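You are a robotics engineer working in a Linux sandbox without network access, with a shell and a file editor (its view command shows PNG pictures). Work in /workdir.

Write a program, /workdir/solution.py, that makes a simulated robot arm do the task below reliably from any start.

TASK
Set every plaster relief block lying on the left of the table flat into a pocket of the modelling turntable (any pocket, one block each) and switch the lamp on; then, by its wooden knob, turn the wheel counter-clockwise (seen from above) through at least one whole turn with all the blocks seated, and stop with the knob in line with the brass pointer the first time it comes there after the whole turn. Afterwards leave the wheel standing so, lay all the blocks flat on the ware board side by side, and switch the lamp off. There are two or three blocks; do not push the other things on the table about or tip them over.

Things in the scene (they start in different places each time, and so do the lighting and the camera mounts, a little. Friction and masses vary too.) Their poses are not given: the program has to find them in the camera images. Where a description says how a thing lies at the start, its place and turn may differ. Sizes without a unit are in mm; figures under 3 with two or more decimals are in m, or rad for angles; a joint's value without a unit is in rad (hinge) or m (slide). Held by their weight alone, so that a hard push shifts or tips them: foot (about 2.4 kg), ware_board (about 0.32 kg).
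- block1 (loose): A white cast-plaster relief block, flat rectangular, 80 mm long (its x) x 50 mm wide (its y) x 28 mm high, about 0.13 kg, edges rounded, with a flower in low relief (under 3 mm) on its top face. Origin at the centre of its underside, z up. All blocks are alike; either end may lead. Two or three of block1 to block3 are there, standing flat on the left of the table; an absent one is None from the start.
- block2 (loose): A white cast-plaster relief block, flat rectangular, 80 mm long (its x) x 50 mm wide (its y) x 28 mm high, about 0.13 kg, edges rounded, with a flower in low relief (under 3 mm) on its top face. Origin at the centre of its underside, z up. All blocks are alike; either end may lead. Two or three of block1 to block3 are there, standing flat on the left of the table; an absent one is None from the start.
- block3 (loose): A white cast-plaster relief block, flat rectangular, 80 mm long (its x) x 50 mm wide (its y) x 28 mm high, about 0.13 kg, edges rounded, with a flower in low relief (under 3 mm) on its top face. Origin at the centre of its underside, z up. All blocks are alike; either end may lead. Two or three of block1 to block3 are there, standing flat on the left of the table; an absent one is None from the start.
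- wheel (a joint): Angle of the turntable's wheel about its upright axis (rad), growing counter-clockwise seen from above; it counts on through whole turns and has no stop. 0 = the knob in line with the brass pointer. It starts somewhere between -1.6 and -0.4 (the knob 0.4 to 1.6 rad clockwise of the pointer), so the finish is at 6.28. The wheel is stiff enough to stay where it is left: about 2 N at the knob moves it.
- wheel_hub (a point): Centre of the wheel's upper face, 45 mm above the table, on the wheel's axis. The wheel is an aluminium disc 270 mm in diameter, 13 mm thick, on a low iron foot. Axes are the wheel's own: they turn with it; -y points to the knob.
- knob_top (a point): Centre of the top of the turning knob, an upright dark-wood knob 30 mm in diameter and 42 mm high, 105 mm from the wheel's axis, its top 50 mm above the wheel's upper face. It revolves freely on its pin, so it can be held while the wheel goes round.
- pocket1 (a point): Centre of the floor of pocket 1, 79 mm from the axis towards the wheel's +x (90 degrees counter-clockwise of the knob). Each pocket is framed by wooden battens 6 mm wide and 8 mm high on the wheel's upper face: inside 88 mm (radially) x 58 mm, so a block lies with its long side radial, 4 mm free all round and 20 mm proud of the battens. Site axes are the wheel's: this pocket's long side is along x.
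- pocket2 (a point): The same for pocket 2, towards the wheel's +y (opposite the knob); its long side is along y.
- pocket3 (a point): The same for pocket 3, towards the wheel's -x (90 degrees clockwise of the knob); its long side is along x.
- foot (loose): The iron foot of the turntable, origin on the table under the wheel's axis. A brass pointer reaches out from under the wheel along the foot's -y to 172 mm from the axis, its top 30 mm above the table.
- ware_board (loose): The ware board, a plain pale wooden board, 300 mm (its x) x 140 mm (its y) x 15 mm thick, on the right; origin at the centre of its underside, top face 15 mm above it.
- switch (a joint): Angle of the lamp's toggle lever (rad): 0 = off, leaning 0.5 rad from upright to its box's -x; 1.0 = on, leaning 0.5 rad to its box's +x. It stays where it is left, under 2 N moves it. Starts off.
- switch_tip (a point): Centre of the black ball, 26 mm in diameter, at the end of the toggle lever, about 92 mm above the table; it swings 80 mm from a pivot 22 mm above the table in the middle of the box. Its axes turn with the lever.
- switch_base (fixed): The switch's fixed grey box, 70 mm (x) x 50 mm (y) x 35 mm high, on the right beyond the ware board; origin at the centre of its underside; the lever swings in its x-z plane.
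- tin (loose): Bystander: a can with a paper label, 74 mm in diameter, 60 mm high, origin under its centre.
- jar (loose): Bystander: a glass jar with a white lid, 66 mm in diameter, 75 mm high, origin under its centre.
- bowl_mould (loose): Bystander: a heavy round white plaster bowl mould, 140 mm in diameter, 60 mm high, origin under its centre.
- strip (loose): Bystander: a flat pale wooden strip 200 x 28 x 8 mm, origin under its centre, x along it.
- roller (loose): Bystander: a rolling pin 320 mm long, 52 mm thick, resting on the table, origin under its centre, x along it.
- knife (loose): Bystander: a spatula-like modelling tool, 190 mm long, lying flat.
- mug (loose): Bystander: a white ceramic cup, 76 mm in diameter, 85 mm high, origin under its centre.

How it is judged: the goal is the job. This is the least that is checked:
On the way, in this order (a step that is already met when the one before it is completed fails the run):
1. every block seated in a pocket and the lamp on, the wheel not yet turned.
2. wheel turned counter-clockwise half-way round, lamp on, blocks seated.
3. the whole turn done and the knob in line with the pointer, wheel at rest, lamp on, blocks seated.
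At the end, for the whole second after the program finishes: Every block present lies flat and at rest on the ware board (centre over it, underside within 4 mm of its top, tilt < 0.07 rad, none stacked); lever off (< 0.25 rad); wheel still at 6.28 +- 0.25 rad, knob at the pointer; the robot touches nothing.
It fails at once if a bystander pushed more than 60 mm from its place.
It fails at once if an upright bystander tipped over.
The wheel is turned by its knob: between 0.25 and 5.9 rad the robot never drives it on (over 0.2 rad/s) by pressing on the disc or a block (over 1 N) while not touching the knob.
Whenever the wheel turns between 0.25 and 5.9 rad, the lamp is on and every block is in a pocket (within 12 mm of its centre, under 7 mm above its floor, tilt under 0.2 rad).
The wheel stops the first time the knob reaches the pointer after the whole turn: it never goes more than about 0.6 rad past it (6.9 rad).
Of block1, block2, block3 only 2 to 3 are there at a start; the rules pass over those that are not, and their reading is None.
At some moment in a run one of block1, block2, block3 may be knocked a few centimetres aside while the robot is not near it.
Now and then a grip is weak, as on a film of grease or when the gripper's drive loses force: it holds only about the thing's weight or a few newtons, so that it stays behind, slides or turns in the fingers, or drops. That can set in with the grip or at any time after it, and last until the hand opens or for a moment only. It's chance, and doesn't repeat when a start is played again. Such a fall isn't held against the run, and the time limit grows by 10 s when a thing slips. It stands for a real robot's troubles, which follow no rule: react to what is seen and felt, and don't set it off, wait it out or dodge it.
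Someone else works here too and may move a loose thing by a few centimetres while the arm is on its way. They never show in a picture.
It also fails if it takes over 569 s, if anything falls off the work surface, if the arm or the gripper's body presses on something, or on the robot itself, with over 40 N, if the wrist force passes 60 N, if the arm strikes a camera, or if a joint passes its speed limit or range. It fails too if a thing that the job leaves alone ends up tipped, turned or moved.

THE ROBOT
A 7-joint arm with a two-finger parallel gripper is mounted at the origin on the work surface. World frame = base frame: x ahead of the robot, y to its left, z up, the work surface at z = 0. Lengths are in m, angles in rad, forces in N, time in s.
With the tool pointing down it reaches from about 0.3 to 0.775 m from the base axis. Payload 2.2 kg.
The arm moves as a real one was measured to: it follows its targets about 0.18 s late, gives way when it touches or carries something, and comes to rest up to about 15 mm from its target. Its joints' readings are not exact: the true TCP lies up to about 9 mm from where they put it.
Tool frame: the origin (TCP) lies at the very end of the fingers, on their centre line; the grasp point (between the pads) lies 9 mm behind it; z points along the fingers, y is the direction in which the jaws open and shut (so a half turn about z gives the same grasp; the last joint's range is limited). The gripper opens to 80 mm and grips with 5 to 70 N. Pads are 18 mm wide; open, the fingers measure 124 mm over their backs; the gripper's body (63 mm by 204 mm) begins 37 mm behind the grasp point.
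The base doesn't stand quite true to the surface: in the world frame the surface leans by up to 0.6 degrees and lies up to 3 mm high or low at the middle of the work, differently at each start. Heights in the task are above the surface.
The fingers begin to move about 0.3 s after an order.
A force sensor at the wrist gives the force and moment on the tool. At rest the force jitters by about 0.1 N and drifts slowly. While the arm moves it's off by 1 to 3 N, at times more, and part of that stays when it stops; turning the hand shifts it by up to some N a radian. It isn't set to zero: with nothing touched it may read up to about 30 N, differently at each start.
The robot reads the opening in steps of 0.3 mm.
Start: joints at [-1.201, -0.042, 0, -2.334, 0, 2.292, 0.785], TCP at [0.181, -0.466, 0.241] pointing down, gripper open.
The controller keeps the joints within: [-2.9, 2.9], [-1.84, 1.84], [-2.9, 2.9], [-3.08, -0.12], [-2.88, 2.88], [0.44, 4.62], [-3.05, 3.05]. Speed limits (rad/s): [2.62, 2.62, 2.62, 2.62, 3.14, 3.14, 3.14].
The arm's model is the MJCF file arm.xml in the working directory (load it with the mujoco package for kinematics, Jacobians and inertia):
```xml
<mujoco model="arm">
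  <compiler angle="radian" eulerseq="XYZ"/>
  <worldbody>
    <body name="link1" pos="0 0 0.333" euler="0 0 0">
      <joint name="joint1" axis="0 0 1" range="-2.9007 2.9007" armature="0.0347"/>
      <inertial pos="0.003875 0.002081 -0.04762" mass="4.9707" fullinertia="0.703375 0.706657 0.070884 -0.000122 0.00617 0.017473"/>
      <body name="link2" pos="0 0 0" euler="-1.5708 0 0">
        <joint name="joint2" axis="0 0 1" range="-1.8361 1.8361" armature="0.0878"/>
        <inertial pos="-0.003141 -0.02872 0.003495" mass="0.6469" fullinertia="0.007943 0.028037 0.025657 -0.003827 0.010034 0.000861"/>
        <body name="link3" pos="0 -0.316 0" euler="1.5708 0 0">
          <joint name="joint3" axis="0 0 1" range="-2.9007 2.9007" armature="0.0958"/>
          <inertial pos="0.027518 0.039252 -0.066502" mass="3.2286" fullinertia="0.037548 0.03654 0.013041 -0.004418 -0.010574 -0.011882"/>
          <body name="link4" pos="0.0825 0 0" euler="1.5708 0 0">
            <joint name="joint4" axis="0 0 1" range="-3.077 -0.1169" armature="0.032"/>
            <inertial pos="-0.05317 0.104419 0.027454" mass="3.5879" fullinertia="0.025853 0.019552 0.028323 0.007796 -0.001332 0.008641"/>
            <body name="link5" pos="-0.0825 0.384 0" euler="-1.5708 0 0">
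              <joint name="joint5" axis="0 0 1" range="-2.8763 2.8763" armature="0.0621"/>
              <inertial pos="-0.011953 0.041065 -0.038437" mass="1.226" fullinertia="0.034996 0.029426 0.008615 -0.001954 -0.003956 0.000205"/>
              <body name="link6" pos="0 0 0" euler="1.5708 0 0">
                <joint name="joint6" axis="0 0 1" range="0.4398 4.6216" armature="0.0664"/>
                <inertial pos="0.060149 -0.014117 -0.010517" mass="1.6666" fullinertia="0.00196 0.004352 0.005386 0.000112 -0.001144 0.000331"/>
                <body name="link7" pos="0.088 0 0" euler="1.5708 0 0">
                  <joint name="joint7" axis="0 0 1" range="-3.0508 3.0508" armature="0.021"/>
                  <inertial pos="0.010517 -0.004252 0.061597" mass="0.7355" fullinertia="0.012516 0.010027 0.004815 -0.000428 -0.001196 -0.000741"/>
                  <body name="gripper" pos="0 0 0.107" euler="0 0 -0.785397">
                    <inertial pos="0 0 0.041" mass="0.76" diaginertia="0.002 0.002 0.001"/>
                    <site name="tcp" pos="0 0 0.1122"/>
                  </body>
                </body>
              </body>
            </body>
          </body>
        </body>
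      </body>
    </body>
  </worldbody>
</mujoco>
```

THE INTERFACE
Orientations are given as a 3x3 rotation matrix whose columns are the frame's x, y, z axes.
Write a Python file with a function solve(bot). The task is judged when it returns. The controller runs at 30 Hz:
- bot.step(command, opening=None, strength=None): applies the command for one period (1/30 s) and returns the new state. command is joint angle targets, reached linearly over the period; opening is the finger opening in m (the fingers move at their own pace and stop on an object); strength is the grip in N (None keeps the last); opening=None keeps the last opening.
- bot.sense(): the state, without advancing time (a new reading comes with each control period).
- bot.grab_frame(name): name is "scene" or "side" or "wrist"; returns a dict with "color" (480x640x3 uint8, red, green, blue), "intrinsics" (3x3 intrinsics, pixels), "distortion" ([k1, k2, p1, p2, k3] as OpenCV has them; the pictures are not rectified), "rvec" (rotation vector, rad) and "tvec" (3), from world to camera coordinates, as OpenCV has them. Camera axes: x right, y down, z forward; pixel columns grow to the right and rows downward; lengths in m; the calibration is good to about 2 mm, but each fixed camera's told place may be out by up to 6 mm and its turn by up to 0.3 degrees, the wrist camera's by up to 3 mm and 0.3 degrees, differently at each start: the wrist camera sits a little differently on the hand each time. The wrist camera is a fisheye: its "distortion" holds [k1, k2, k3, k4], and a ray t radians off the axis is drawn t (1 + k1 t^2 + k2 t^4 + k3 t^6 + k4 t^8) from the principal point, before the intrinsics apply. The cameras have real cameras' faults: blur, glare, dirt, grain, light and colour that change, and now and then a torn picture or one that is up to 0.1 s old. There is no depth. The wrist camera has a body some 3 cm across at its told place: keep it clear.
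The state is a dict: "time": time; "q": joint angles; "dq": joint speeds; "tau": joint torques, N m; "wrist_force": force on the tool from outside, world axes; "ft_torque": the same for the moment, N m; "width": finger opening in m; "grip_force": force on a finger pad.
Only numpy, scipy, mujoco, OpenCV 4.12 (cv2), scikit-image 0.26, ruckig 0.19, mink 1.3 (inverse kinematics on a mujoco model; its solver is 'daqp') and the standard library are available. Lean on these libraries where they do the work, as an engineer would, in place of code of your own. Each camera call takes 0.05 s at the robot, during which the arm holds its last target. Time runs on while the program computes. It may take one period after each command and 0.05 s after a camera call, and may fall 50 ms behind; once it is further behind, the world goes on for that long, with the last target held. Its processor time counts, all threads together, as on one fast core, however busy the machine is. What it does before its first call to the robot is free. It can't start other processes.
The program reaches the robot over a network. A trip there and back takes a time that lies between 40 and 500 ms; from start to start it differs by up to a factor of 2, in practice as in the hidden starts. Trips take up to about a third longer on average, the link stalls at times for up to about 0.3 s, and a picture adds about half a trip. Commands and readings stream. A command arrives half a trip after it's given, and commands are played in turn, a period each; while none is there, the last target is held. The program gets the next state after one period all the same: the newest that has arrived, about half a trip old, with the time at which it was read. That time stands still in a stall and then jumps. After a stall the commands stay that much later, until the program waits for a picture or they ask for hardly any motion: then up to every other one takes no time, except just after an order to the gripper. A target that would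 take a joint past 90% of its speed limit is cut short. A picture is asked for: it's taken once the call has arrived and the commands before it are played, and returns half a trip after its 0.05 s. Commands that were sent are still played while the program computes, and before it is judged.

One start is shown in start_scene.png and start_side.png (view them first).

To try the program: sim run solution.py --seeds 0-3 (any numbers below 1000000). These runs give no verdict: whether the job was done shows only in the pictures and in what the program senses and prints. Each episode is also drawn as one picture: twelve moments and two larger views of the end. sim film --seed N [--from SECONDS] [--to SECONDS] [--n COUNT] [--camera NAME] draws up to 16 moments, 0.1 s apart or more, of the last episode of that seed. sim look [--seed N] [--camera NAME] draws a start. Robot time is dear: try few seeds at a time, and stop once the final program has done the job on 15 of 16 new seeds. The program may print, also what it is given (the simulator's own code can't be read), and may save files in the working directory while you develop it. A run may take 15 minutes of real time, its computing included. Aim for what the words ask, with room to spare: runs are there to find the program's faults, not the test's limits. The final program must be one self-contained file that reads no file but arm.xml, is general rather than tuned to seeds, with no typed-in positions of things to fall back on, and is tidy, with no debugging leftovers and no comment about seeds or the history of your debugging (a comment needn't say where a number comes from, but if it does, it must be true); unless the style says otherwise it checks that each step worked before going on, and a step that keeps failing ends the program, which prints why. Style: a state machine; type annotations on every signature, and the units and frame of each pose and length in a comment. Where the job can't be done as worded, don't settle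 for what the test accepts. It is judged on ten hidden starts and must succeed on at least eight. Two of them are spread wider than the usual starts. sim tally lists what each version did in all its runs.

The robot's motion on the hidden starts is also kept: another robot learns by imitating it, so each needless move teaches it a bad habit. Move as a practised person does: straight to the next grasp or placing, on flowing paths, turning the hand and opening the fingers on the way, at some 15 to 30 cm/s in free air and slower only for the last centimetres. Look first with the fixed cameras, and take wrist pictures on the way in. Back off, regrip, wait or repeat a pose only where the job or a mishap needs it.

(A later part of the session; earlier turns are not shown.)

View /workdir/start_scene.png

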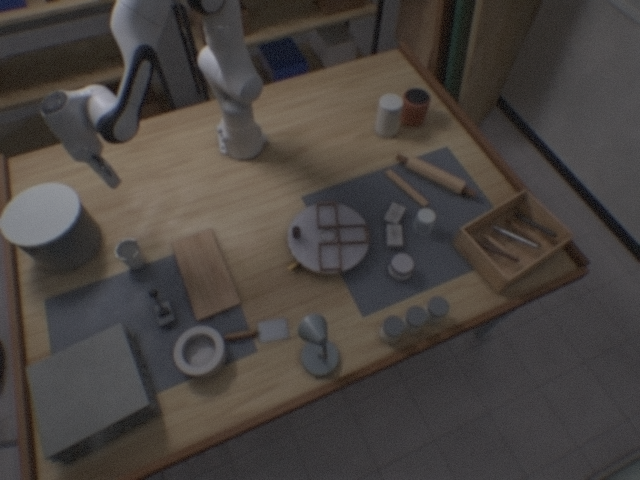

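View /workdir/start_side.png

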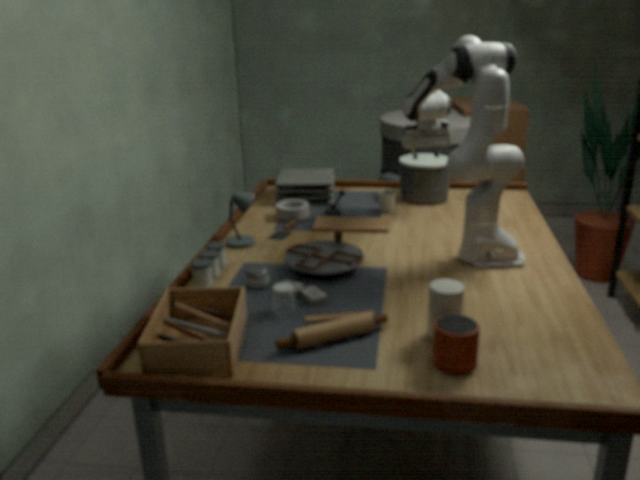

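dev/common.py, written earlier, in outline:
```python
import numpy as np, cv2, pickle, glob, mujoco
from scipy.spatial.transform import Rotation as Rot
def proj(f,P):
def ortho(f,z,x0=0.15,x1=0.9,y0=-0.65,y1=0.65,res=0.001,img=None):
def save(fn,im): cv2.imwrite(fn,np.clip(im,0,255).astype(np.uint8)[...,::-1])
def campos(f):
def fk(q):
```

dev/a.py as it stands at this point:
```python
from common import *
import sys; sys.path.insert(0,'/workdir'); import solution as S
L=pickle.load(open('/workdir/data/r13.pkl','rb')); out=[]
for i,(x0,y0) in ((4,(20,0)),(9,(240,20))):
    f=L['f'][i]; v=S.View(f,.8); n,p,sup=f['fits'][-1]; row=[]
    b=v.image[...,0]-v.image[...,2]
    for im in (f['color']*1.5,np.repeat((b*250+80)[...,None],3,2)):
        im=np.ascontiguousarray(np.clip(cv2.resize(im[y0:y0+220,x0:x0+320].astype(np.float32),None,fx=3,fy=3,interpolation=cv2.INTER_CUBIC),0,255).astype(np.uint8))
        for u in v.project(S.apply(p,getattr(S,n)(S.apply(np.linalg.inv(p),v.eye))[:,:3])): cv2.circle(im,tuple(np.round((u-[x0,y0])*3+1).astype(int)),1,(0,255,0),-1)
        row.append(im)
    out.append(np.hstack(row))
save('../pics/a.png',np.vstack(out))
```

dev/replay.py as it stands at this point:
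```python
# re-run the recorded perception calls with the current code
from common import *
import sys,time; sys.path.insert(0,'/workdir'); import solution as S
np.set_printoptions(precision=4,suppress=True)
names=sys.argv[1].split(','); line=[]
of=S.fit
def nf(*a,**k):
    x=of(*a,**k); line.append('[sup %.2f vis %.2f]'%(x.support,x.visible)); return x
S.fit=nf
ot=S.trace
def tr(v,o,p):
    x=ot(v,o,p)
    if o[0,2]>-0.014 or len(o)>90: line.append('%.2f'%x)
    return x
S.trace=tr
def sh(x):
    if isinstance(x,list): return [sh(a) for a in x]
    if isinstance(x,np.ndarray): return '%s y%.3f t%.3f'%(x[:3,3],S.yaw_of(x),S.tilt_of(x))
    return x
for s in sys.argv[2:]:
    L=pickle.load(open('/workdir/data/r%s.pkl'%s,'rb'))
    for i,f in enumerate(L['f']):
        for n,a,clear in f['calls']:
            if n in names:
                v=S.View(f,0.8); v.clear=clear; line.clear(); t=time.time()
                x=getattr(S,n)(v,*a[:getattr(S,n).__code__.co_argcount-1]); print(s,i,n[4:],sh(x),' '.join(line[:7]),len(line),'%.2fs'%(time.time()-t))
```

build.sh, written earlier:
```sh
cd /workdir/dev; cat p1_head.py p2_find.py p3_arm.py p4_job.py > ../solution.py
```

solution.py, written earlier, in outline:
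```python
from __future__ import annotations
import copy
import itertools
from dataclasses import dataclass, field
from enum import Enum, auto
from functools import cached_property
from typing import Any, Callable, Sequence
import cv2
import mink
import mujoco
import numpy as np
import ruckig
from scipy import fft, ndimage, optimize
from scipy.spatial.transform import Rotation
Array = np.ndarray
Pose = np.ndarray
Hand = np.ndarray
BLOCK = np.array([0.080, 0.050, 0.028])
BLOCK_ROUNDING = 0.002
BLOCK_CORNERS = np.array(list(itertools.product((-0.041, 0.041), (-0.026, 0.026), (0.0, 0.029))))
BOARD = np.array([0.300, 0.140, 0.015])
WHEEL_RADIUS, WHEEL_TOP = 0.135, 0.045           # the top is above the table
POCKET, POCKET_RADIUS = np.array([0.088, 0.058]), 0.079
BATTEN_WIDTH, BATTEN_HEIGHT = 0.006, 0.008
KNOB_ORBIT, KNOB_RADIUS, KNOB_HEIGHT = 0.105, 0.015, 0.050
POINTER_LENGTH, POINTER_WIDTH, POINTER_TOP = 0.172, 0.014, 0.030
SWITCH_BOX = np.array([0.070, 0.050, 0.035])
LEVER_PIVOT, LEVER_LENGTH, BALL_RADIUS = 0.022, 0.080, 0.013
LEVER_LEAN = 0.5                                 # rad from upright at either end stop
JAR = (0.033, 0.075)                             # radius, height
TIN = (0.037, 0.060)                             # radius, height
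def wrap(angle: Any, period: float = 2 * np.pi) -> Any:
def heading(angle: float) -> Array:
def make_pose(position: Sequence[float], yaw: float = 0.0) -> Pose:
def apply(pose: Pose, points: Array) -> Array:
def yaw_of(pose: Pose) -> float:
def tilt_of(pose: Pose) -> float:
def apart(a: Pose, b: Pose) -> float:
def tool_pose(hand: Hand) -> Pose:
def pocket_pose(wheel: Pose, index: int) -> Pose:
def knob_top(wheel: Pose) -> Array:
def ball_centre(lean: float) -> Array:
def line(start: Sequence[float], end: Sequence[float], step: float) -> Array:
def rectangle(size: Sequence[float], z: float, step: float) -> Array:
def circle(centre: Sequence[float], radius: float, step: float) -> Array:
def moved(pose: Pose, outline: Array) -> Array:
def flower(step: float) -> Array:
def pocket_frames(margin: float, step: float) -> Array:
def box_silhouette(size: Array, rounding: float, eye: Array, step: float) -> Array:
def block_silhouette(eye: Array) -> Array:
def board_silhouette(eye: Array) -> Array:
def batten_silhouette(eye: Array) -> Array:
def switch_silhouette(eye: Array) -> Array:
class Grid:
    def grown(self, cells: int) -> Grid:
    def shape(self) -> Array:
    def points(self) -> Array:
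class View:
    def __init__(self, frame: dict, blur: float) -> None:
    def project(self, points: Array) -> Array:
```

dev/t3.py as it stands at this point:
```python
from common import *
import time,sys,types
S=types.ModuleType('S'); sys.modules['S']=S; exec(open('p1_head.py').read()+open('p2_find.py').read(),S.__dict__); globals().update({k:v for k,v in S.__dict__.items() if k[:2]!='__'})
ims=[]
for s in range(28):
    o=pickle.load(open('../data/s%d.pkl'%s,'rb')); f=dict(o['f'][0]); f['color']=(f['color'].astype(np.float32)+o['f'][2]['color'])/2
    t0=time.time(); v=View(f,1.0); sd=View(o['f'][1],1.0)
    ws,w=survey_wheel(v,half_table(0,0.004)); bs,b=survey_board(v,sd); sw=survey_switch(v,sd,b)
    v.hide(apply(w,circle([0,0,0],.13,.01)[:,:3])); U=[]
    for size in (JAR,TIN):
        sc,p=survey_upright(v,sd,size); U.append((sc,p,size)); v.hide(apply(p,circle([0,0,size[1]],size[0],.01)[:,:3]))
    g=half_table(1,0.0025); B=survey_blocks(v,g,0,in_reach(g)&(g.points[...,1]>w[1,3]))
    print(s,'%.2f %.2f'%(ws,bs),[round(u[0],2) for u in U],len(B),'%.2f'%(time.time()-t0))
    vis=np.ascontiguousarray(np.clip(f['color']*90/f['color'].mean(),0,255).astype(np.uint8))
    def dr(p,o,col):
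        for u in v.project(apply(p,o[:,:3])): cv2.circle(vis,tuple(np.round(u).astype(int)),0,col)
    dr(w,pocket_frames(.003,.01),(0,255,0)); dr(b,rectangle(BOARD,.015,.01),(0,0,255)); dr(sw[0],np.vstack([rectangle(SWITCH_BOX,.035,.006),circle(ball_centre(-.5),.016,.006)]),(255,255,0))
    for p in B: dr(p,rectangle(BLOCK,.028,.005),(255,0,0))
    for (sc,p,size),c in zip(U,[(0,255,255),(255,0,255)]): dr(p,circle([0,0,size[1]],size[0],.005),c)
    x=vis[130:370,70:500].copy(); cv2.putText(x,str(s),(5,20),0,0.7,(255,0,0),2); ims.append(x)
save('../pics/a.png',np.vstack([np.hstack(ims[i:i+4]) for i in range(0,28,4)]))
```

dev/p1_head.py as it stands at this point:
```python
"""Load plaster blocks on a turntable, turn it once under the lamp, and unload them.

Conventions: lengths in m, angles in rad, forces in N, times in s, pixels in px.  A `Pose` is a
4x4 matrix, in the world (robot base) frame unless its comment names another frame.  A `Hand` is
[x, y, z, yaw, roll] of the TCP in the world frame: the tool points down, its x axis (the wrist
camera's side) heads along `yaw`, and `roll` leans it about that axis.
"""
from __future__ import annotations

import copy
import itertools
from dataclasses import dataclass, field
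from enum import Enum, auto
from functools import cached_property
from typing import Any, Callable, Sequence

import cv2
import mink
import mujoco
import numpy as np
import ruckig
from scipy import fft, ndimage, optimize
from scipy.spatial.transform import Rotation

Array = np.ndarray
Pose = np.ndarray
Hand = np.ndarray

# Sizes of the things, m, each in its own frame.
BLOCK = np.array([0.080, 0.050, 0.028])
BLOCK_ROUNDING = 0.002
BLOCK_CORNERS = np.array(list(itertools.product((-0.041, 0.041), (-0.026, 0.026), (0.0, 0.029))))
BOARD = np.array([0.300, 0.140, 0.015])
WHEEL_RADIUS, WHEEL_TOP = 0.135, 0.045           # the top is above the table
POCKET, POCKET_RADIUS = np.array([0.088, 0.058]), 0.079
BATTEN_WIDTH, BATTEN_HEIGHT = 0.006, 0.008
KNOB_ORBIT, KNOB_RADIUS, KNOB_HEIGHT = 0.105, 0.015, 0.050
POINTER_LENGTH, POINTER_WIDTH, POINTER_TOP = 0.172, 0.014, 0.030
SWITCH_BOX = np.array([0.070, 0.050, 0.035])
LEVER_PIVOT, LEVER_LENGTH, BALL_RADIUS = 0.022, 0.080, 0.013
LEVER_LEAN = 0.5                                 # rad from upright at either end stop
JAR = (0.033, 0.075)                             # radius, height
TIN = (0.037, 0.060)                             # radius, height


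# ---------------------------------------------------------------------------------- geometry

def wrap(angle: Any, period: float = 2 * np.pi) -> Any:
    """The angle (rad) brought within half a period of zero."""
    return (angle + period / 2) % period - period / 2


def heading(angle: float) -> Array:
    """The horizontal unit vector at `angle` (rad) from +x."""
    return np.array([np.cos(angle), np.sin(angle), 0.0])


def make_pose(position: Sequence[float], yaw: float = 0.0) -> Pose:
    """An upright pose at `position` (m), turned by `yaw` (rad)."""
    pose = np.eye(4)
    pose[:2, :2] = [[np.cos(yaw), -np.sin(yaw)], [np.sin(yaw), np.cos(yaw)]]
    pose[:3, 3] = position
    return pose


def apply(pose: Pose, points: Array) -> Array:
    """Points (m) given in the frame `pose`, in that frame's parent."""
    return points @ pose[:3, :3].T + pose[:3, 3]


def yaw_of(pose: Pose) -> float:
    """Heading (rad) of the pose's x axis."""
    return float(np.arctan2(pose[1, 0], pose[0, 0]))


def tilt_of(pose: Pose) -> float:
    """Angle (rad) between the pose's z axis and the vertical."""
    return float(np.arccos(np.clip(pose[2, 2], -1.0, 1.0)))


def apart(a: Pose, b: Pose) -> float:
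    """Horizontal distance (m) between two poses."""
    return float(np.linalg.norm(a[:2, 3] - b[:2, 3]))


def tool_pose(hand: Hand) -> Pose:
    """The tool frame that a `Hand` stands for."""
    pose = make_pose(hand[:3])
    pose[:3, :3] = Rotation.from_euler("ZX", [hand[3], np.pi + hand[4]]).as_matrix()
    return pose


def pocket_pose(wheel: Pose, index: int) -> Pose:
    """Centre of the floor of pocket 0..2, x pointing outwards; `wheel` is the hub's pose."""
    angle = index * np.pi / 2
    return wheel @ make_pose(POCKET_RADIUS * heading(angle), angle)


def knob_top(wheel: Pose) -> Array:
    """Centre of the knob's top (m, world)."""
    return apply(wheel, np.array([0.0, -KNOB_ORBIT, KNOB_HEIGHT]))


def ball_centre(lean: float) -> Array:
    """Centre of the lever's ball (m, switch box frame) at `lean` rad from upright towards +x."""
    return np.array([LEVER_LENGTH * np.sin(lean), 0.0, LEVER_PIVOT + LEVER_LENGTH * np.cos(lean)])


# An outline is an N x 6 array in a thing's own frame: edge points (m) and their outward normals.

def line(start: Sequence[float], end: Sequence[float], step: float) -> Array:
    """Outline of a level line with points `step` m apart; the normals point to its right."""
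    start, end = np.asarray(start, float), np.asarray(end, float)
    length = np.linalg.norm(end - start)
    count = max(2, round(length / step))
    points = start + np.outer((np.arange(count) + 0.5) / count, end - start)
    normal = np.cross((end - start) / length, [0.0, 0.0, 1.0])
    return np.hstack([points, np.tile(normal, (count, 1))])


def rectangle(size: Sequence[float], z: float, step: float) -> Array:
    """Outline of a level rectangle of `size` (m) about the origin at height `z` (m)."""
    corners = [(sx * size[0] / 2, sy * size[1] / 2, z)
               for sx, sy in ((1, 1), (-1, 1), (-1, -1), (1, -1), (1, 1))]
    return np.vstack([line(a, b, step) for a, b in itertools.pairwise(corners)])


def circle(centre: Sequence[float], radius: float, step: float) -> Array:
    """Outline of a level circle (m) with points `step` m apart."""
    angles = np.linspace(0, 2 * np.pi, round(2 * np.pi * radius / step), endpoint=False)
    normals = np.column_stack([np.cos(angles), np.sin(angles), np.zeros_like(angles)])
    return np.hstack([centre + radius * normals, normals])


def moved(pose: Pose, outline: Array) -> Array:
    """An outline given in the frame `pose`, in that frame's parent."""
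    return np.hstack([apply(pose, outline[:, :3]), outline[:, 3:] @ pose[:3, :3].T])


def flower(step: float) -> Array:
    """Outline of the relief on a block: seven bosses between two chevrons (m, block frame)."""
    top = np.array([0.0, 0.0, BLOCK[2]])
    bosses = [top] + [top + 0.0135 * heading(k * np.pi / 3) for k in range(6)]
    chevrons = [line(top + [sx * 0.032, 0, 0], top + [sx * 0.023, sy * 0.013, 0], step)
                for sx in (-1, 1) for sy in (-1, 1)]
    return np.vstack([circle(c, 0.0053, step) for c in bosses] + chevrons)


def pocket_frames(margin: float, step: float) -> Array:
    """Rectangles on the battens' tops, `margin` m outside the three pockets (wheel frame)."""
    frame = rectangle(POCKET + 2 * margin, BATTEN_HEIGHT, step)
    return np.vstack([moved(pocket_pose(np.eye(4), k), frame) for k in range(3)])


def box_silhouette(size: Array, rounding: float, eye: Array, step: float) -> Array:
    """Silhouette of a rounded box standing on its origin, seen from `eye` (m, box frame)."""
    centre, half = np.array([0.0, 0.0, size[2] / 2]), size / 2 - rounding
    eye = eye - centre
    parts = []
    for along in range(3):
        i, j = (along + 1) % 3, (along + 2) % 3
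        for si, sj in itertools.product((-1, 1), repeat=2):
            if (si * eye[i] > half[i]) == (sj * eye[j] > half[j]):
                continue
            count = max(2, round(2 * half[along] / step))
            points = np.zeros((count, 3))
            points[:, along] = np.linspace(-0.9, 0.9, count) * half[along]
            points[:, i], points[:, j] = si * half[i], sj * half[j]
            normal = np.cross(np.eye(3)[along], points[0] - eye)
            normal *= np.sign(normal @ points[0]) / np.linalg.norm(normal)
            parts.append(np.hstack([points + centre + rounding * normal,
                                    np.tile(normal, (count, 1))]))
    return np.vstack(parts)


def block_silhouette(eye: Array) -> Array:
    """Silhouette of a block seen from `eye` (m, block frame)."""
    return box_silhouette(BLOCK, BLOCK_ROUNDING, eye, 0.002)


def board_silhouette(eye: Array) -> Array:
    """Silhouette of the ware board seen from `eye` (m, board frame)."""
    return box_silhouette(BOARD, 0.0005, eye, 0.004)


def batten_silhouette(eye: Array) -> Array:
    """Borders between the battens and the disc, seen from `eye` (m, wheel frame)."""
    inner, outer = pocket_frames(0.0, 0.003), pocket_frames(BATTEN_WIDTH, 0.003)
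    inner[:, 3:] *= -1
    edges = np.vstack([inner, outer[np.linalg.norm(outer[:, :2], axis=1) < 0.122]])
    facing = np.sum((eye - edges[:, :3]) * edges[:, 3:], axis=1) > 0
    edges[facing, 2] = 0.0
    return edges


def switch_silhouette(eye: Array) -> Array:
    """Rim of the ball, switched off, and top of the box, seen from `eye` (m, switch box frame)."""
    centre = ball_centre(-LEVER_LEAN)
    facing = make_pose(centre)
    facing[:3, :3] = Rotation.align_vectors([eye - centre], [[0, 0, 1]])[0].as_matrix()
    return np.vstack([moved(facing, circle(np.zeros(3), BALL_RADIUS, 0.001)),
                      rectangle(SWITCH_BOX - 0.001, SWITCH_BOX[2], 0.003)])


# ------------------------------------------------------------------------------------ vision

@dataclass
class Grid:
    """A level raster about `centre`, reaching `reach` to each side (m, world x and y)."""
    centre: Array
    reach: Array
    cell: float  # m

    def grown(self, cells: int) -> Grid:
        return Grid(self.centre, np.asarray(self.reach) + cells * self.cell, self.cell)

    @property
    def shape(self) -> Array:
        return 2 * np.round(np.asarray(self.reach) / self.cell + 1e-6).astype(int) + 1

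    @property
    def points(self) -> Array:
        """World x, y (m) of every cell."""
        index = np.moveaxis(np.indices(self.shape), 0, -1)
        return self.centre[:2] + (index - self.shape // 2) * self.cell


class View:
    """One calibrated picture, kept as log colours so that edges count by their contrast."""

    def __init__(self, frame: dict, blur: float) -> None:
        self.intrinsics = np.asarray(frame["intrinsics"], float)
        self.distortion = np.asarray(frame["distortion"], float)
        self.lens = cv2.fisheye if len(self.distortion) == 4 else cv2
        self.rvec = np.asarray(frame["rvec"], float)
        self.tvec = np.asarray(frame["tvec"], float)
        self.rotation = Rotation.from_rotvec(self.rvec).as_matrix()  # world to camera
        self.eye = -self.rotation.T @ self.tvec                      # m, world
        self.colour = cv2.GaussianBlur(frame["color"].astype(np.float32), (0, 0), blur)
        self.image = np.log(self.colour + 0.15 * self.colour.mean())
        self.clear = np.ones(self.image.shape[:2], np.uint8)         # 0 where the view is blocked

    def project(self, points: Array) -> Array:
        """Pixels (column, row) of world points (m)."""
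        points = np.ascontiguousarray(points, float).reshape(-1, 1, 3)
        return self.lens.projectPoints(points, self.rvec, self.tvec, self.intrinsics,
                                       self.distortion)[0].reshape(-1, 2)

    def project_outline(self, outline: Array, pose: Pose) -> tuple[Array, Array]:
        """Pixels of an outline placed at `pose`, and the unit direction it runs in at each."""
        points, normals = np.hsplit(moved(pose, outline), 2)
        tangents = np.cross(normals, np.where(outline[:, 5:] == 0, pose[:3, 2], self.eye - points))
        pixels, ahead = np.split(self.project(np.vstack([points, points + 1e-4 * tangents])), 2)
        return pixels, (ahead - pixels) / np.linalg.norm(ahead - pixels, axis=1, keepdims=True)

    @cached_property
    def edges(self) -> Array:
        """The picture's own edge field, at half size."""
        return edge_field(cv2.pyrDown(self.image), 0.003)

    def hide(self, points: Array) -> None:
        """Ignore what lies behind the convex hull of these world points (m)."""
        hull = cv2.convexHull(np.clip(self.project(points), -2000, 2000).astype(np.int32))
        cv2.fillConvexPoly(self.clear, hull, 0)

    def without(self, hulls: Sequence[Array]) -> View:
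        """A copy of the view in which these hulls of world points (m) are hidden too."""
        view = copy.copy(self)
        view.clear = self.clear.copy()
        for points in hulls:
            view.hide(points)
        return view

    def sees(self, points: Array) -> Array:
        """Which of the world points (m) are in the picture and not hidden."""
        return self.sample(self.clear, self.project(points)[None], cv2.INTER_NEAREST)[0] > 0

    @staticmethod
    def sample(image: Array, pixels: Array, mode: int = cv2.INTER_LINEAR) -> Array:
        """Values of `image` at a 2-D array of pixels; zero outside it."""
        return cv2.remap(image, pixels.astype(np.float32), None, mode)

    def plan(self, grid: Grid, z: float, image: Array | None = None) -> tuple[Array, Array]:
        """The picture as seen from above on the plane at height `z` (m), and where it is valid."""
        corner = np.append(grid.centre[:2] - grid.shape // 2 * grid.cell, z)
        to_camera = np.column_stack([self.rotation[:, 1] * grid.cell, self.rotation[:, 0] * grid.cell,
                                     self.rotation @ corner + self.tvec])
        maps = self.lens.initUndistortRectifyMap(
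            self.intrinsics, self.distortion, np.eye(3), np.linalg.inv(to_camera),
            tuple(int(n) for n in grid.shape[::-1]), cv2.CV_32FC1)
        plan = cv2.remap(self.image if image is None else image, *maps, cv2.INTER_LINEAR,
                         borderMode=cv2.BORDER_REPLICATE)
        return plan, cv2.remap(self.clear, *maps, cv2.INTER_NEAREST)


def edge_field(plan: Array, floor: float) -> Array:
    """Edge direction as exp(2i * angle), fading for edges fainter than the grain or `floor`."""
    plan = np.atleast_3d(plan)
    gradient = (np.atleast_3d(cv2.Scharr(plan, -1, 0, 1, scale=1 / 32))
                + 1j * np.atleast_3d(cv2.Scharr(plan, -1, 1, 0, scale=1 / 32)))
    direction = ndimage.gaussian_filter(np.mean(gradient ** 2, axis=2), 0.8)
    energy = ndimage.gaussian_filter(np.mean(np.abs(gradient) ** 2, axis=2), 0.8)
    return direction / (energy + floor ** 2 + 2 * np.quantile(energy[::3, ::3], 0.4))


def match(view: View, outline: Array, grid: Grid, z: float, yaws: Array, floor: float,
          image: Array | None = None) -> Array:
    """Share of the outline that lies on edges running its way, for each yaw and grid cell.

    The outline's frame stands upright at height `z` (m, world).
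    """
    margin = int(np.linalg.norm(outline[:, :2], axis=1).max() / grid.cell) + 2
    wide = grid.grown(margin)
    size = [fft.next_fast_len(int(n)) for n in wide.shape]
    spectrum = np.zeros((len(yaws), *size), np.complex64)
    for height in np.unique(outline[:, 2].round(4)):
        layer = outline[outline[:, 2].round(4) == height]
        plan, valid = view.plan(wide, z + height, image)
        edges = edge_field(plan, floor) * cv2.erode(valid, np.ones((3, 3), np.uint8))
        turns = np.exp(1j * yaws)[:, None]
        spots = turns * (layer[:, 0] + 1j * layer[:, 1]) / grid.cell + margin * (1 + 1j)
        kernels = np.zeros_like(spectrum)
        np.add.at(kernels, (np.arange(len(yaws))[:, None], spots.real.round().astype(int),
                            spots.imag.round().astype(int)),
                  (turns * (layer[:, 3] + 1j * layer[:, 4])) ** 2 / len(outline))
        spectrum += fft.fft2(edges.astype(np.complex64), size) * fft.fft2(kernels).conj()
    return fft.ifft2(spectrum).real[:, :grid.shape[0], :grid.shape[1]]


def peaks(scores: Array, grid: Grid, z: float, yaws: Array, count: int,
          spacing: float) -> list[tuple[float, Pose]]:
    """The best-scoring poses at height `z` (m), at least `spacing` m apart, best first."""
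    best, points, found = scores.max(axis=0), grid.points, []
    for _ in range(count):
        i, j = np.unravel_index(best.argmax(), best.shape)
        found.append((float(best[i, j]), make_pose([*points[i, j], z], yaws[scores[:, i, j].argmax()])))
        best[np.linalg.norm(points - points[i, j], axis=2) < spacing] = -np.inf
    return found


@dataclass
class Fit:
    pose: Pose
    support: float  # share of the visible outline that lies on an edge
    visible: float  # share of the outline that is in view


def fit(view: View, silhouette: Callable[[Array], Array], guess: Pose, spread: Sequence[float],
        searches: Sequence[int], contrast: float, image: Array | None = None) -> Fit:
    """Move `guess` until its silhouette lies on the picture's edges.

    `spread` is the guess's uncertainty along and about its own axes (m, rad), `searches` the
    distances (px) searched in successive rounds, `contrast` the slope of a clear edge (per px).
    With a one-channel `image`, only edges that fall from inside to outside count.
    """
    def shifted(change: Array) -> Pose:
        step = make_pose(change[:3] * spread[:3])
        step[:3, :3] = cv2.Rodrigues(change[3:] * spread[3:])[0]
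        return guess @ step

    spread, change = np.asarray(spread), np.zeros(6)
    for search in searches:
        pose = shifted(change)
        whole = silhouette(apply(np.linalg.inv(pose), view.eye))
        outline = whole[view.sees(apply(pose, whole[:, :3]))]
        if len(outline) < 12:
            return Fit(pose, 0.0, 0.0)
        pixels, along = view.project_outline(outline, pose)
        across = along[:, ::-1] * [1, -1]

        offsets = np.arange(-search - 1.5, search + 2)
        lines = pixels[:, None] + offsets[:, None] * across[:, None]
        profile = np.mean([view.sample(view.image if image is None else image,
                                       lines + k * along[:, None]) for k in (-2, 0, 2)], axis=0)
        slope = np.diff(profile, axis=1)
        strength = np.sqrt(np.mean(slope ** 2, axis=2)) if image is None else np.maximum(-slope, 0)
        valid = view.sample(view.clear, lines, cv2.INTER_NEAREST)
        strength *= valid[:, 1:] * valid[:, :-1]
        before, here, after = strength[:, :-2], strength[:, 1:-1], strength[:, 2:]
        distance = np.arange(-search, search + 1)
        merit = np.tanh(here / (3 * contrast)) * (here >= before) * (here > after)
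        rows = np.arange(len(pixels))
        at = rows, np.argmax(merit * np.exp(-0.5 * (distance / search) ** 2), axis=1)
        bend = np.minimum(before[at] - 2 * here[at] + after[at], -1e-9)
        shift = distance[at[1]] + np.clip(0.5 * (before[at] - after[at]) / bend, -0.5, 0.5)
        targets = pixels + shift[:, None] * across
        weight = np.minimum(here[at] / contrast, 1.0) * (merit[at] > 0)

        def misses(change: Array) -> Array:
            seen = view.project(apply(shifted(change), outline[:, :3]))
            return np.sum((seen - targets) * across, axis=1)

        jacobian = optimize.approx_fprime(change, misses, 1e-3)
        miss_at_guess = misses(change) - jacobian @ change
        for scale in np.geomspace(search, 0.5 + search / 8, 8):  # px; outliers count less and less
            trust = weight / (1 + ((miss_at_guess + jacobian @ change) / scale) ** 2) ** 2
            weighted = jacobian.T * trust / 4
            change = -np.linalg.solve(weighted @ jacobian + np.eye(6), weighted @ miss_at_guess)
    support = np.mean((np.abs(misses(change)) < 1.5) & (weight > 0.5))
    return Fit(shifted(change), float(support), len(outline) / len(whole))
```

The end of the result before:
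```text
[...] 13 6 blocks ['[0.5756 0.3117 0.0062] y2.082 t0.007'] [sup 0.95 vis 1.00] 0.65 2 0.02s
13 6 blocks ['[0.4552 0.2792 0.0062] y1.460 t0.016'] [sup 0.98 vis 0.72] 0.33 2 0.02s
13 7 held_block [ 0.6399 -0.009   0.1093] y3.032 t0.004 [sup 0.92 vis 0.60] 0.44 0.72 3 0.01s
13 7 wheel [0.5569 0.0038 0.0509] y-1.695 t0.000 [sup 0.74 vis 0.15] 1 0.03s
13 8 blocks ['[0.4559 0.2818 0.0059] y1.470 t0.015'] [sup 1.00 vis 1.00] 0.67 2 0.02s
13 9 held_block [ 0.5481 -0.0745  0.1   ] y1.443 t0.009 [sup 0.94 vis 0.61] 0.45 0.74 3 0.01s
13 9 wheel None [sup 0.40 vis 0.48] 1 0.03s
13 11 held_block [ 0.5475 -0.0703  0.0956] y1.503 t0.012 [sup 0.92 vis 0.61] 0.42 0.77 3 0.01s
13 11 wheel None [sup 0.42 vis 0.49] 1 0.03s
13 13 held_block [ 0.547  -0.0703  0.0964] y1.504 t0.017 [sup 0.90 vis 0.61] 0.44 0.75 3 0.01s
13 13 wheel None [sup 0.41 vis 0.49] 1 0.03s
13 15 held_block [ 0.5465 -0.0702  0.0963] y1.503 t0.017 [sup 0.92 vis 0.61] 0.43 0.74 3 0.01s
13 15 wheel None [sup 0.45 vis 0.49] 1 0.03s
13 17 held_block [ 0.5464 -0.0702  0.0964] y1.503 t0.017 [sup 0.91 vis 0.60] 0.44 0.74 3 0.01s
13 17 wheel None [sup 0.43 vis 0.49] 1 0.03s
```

```bash
cd /workdir/dev; cat > a.py <<'E'
from common import *
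import sys; sys.path.insert(0,'/workdir'); import solution as S
L=pickle.load(open('/workdir/data/r13.pkl','rb')); out=[]
for i,c,z in ((4,(0.554,0.02),0.058),(9,(0.556,-0.01),0.058)):
    f=L['f'][i]; v=S.View(f,.8); n,p,sup=f['fits'][-1]; p=p.copy(); p[2,3]=0.051
    X,Y=np.meshgrid(np.arange(-.14,.14,.0003),np.arange(.14,-.08,-.0003))
    uv=proj(f,S.apply(p,np.stack([X,Y,X*0+.008],-1))).astype(np.float32); im=np.clip(cv2.remap(f['color'],uv[...,0],uv[...,1],cv2.INTER_CUBIC)*1.4,0,255).astype(np.uint8)
    for o in (S.pocket_frames(0,.002),S.pocket_frames(.006,.002)):
        for q in o: cv2.circle(im,(int(round((q[0]+.14)/.0003)),int(round((.14-q[1])/.0003))),0,(0,255,0))
    out.append(im); print(S.apply(np.linalg.inv(p),v.eye))
save('../pics/a.png',np.hstack(out))
E
python a.py
```

View /workdir/pics/a.png

```text
[-0.00968824  0.0151827   0.1532975 ]
[ 0.00717335 -0.01291623  0.15464031]
```

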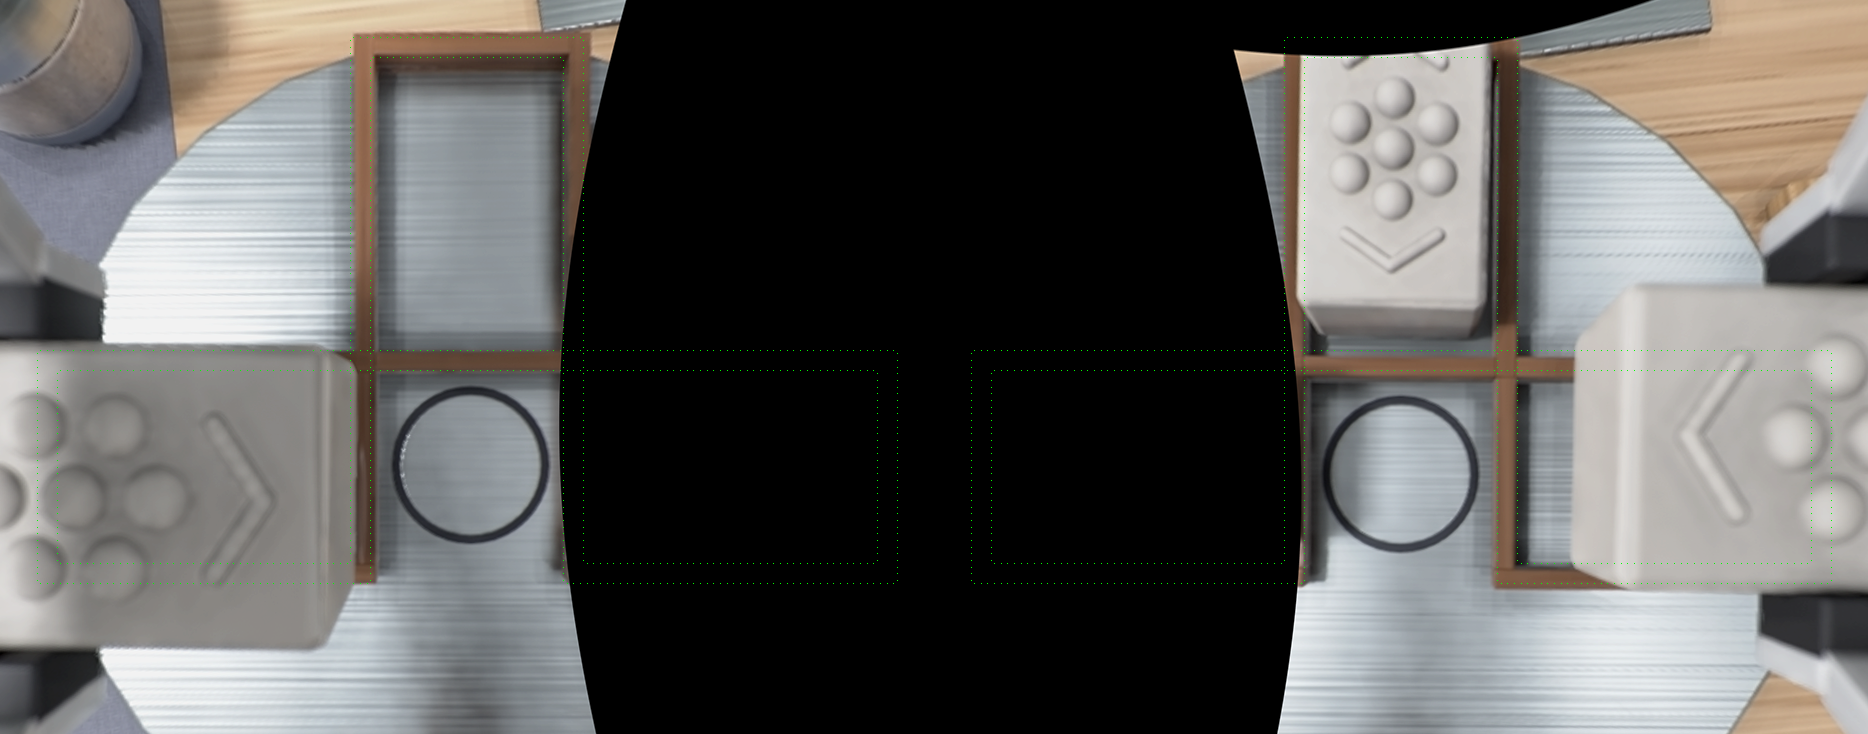

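```bash
cd /workdir/dev; cat > a.py <<'E'
from common import *
import sys; sys.path.insert(0,'/workdir'); import solution as S
np.set_printoptions(precision=2,suppress=True,linewidth=200)
L=pickle.load(open('/workdir/data/r13.pkl','rb')); out=[]
f=L['f'][9]; v=S.View(f,.8); n,p,sup=f['fits'][-1]
o=S.batten_silhouette(S.apply(np.linalg.inv(p),v.eye)); px,al=v.project_outline(o,p); ac=al[:,::-1]*[1,-1]
w=S.moved(p,o); d=v.project(w[:,:3]+1e-3*w[:,3:])-px; print(np.sign((d*ac).sum(1))[::10])
b=v.image[...,0]-v.image[...,2]; print(b[75:95,425:460].mean(0))
E
python a.py
```

```text
[1. 1. 1. 1. 1. 1. 1. 1. 1. 1. 1. 1. 1. 1. 1. 1. 1. 1. 1. 1. 1. 1. 1. 1. 1. 1. 1. 1. 1. 1. 1. 1. 1. 1. 1. 1. 1. 1. 1. 1. 1. 1. 1. 1. 1. 1. 1. 1. 1. 1. 1. 1. 1. 1.]
[-0.06 -0.05 -0.05 -0.03 -0.02  0.01  0.06  0.12  0.18  0.26  0.33  0.38  0.41  0.43  0.45  0.46  0.47  0.48  0.49  0.49  0.49  0.49  0.48  0.44  0.38  0.28  0.18  0.08  0.01 -0.03 -0.05 -0.06 -0.06
 -0.06 -0.06]
```

```bash
cd /workdir/dev; python - <<'E'
s=open('p1_head.py').read()
a=s.index('def batten_silhouette'); b=s.index('def switch_silhouette')
s=s[:a]+'''def batten_silhouette(eye: Array) -> Array:
    """Edges where a batten's top borders on the disc, seen from `eye` (m, wheel frame).

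    Edges with a side face in view are left out: those faces are too dull to show their colour.
    """
    inner, outer = pocket_frames(0.0, 0.002), pocket_frames(BATTEN_WIDTH, 0.002)
    inner[:, 3:] *= -1
    on_disc = outer[np.abs(outer[:, :2]).max(axis=1) < 0.127]
    across = on_disc[:, :2] + 0.003 * on_disc[:, 3:5]
    crossing = (np.abs(np.abs(across) - 0.032).min(axis=1) < 0.004) & (across[:, 1] > -0.035)
    edges = np.vstack([inner, on_disc[~crossing]])
    return edges[np.sum((eye - edges[:, :3]) * edges[:, 3:], axis=1) < 0.1 * eye[2]]


'''+s[b:]
s=s.replace('''    across = on_disc[:, :2] + 0.003 * on_disc[:, 3:5]
    crossing = (np.abs(np.abs(across) - 0.032).min(axis=1) < 0.004) & (across[:, 1] > -0.035)
    edges = np.vstack([inner, on_disc[~crossing]])''','''    edges = np.vstack([inner, on_disc])''')
s=s.replace("< 1.5) & (weight","< 2.0) & (weight")
open('p1_head.py','w').write(s)
E
sh build.sh; python replay.py see_wheel 13
```

```text
13 3 wheel [0.5508 0.0041 0.0531] y-1.694 t0.000 [sup 0.97 vis 0.10] 1 0.04s
13 4 wheel [0.553  0.0026 0.0518] y-1.683 t0.001 [sup 0.92 vis 0.34] 1 0.05s
13 5 wheel [0.5526 0.0032 0.0524] y-1.689 t0.000 [sup 0.92 vis 0.46] 1 0.05s
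13 7 wheel [0.5563 0.0022 0.0493] y-1.688 t0.001 [sup 0.91 vis 0.19] 1 0.05s
13 9 wheel [0.5568 0.0036 0.05  ] y-1.682 t0.001 [sup 0.95 vis 0.44] 1 0.05s
13 11 wheel [0.5566 0.0038 0.0505] y-1.682 t0.001 [sup 0.91 vis 0.39] 1 0.05s
13 13 wheel [0.5566 0.0037 0.0504] y-1.682 t0.001 [sup 0.89 vis 0.39] 1 0.05s
13 15 wheel [0.5566 0.0037 0.0505] y-1.682 t0.001 [sup 0.91 vis 0.39] 1 0.05s
13 17 wheel [0.5566 0.0037 0.0505] y-1.682 t0.001 [sup 0.89 vis 0.39] 1 0.05s
```

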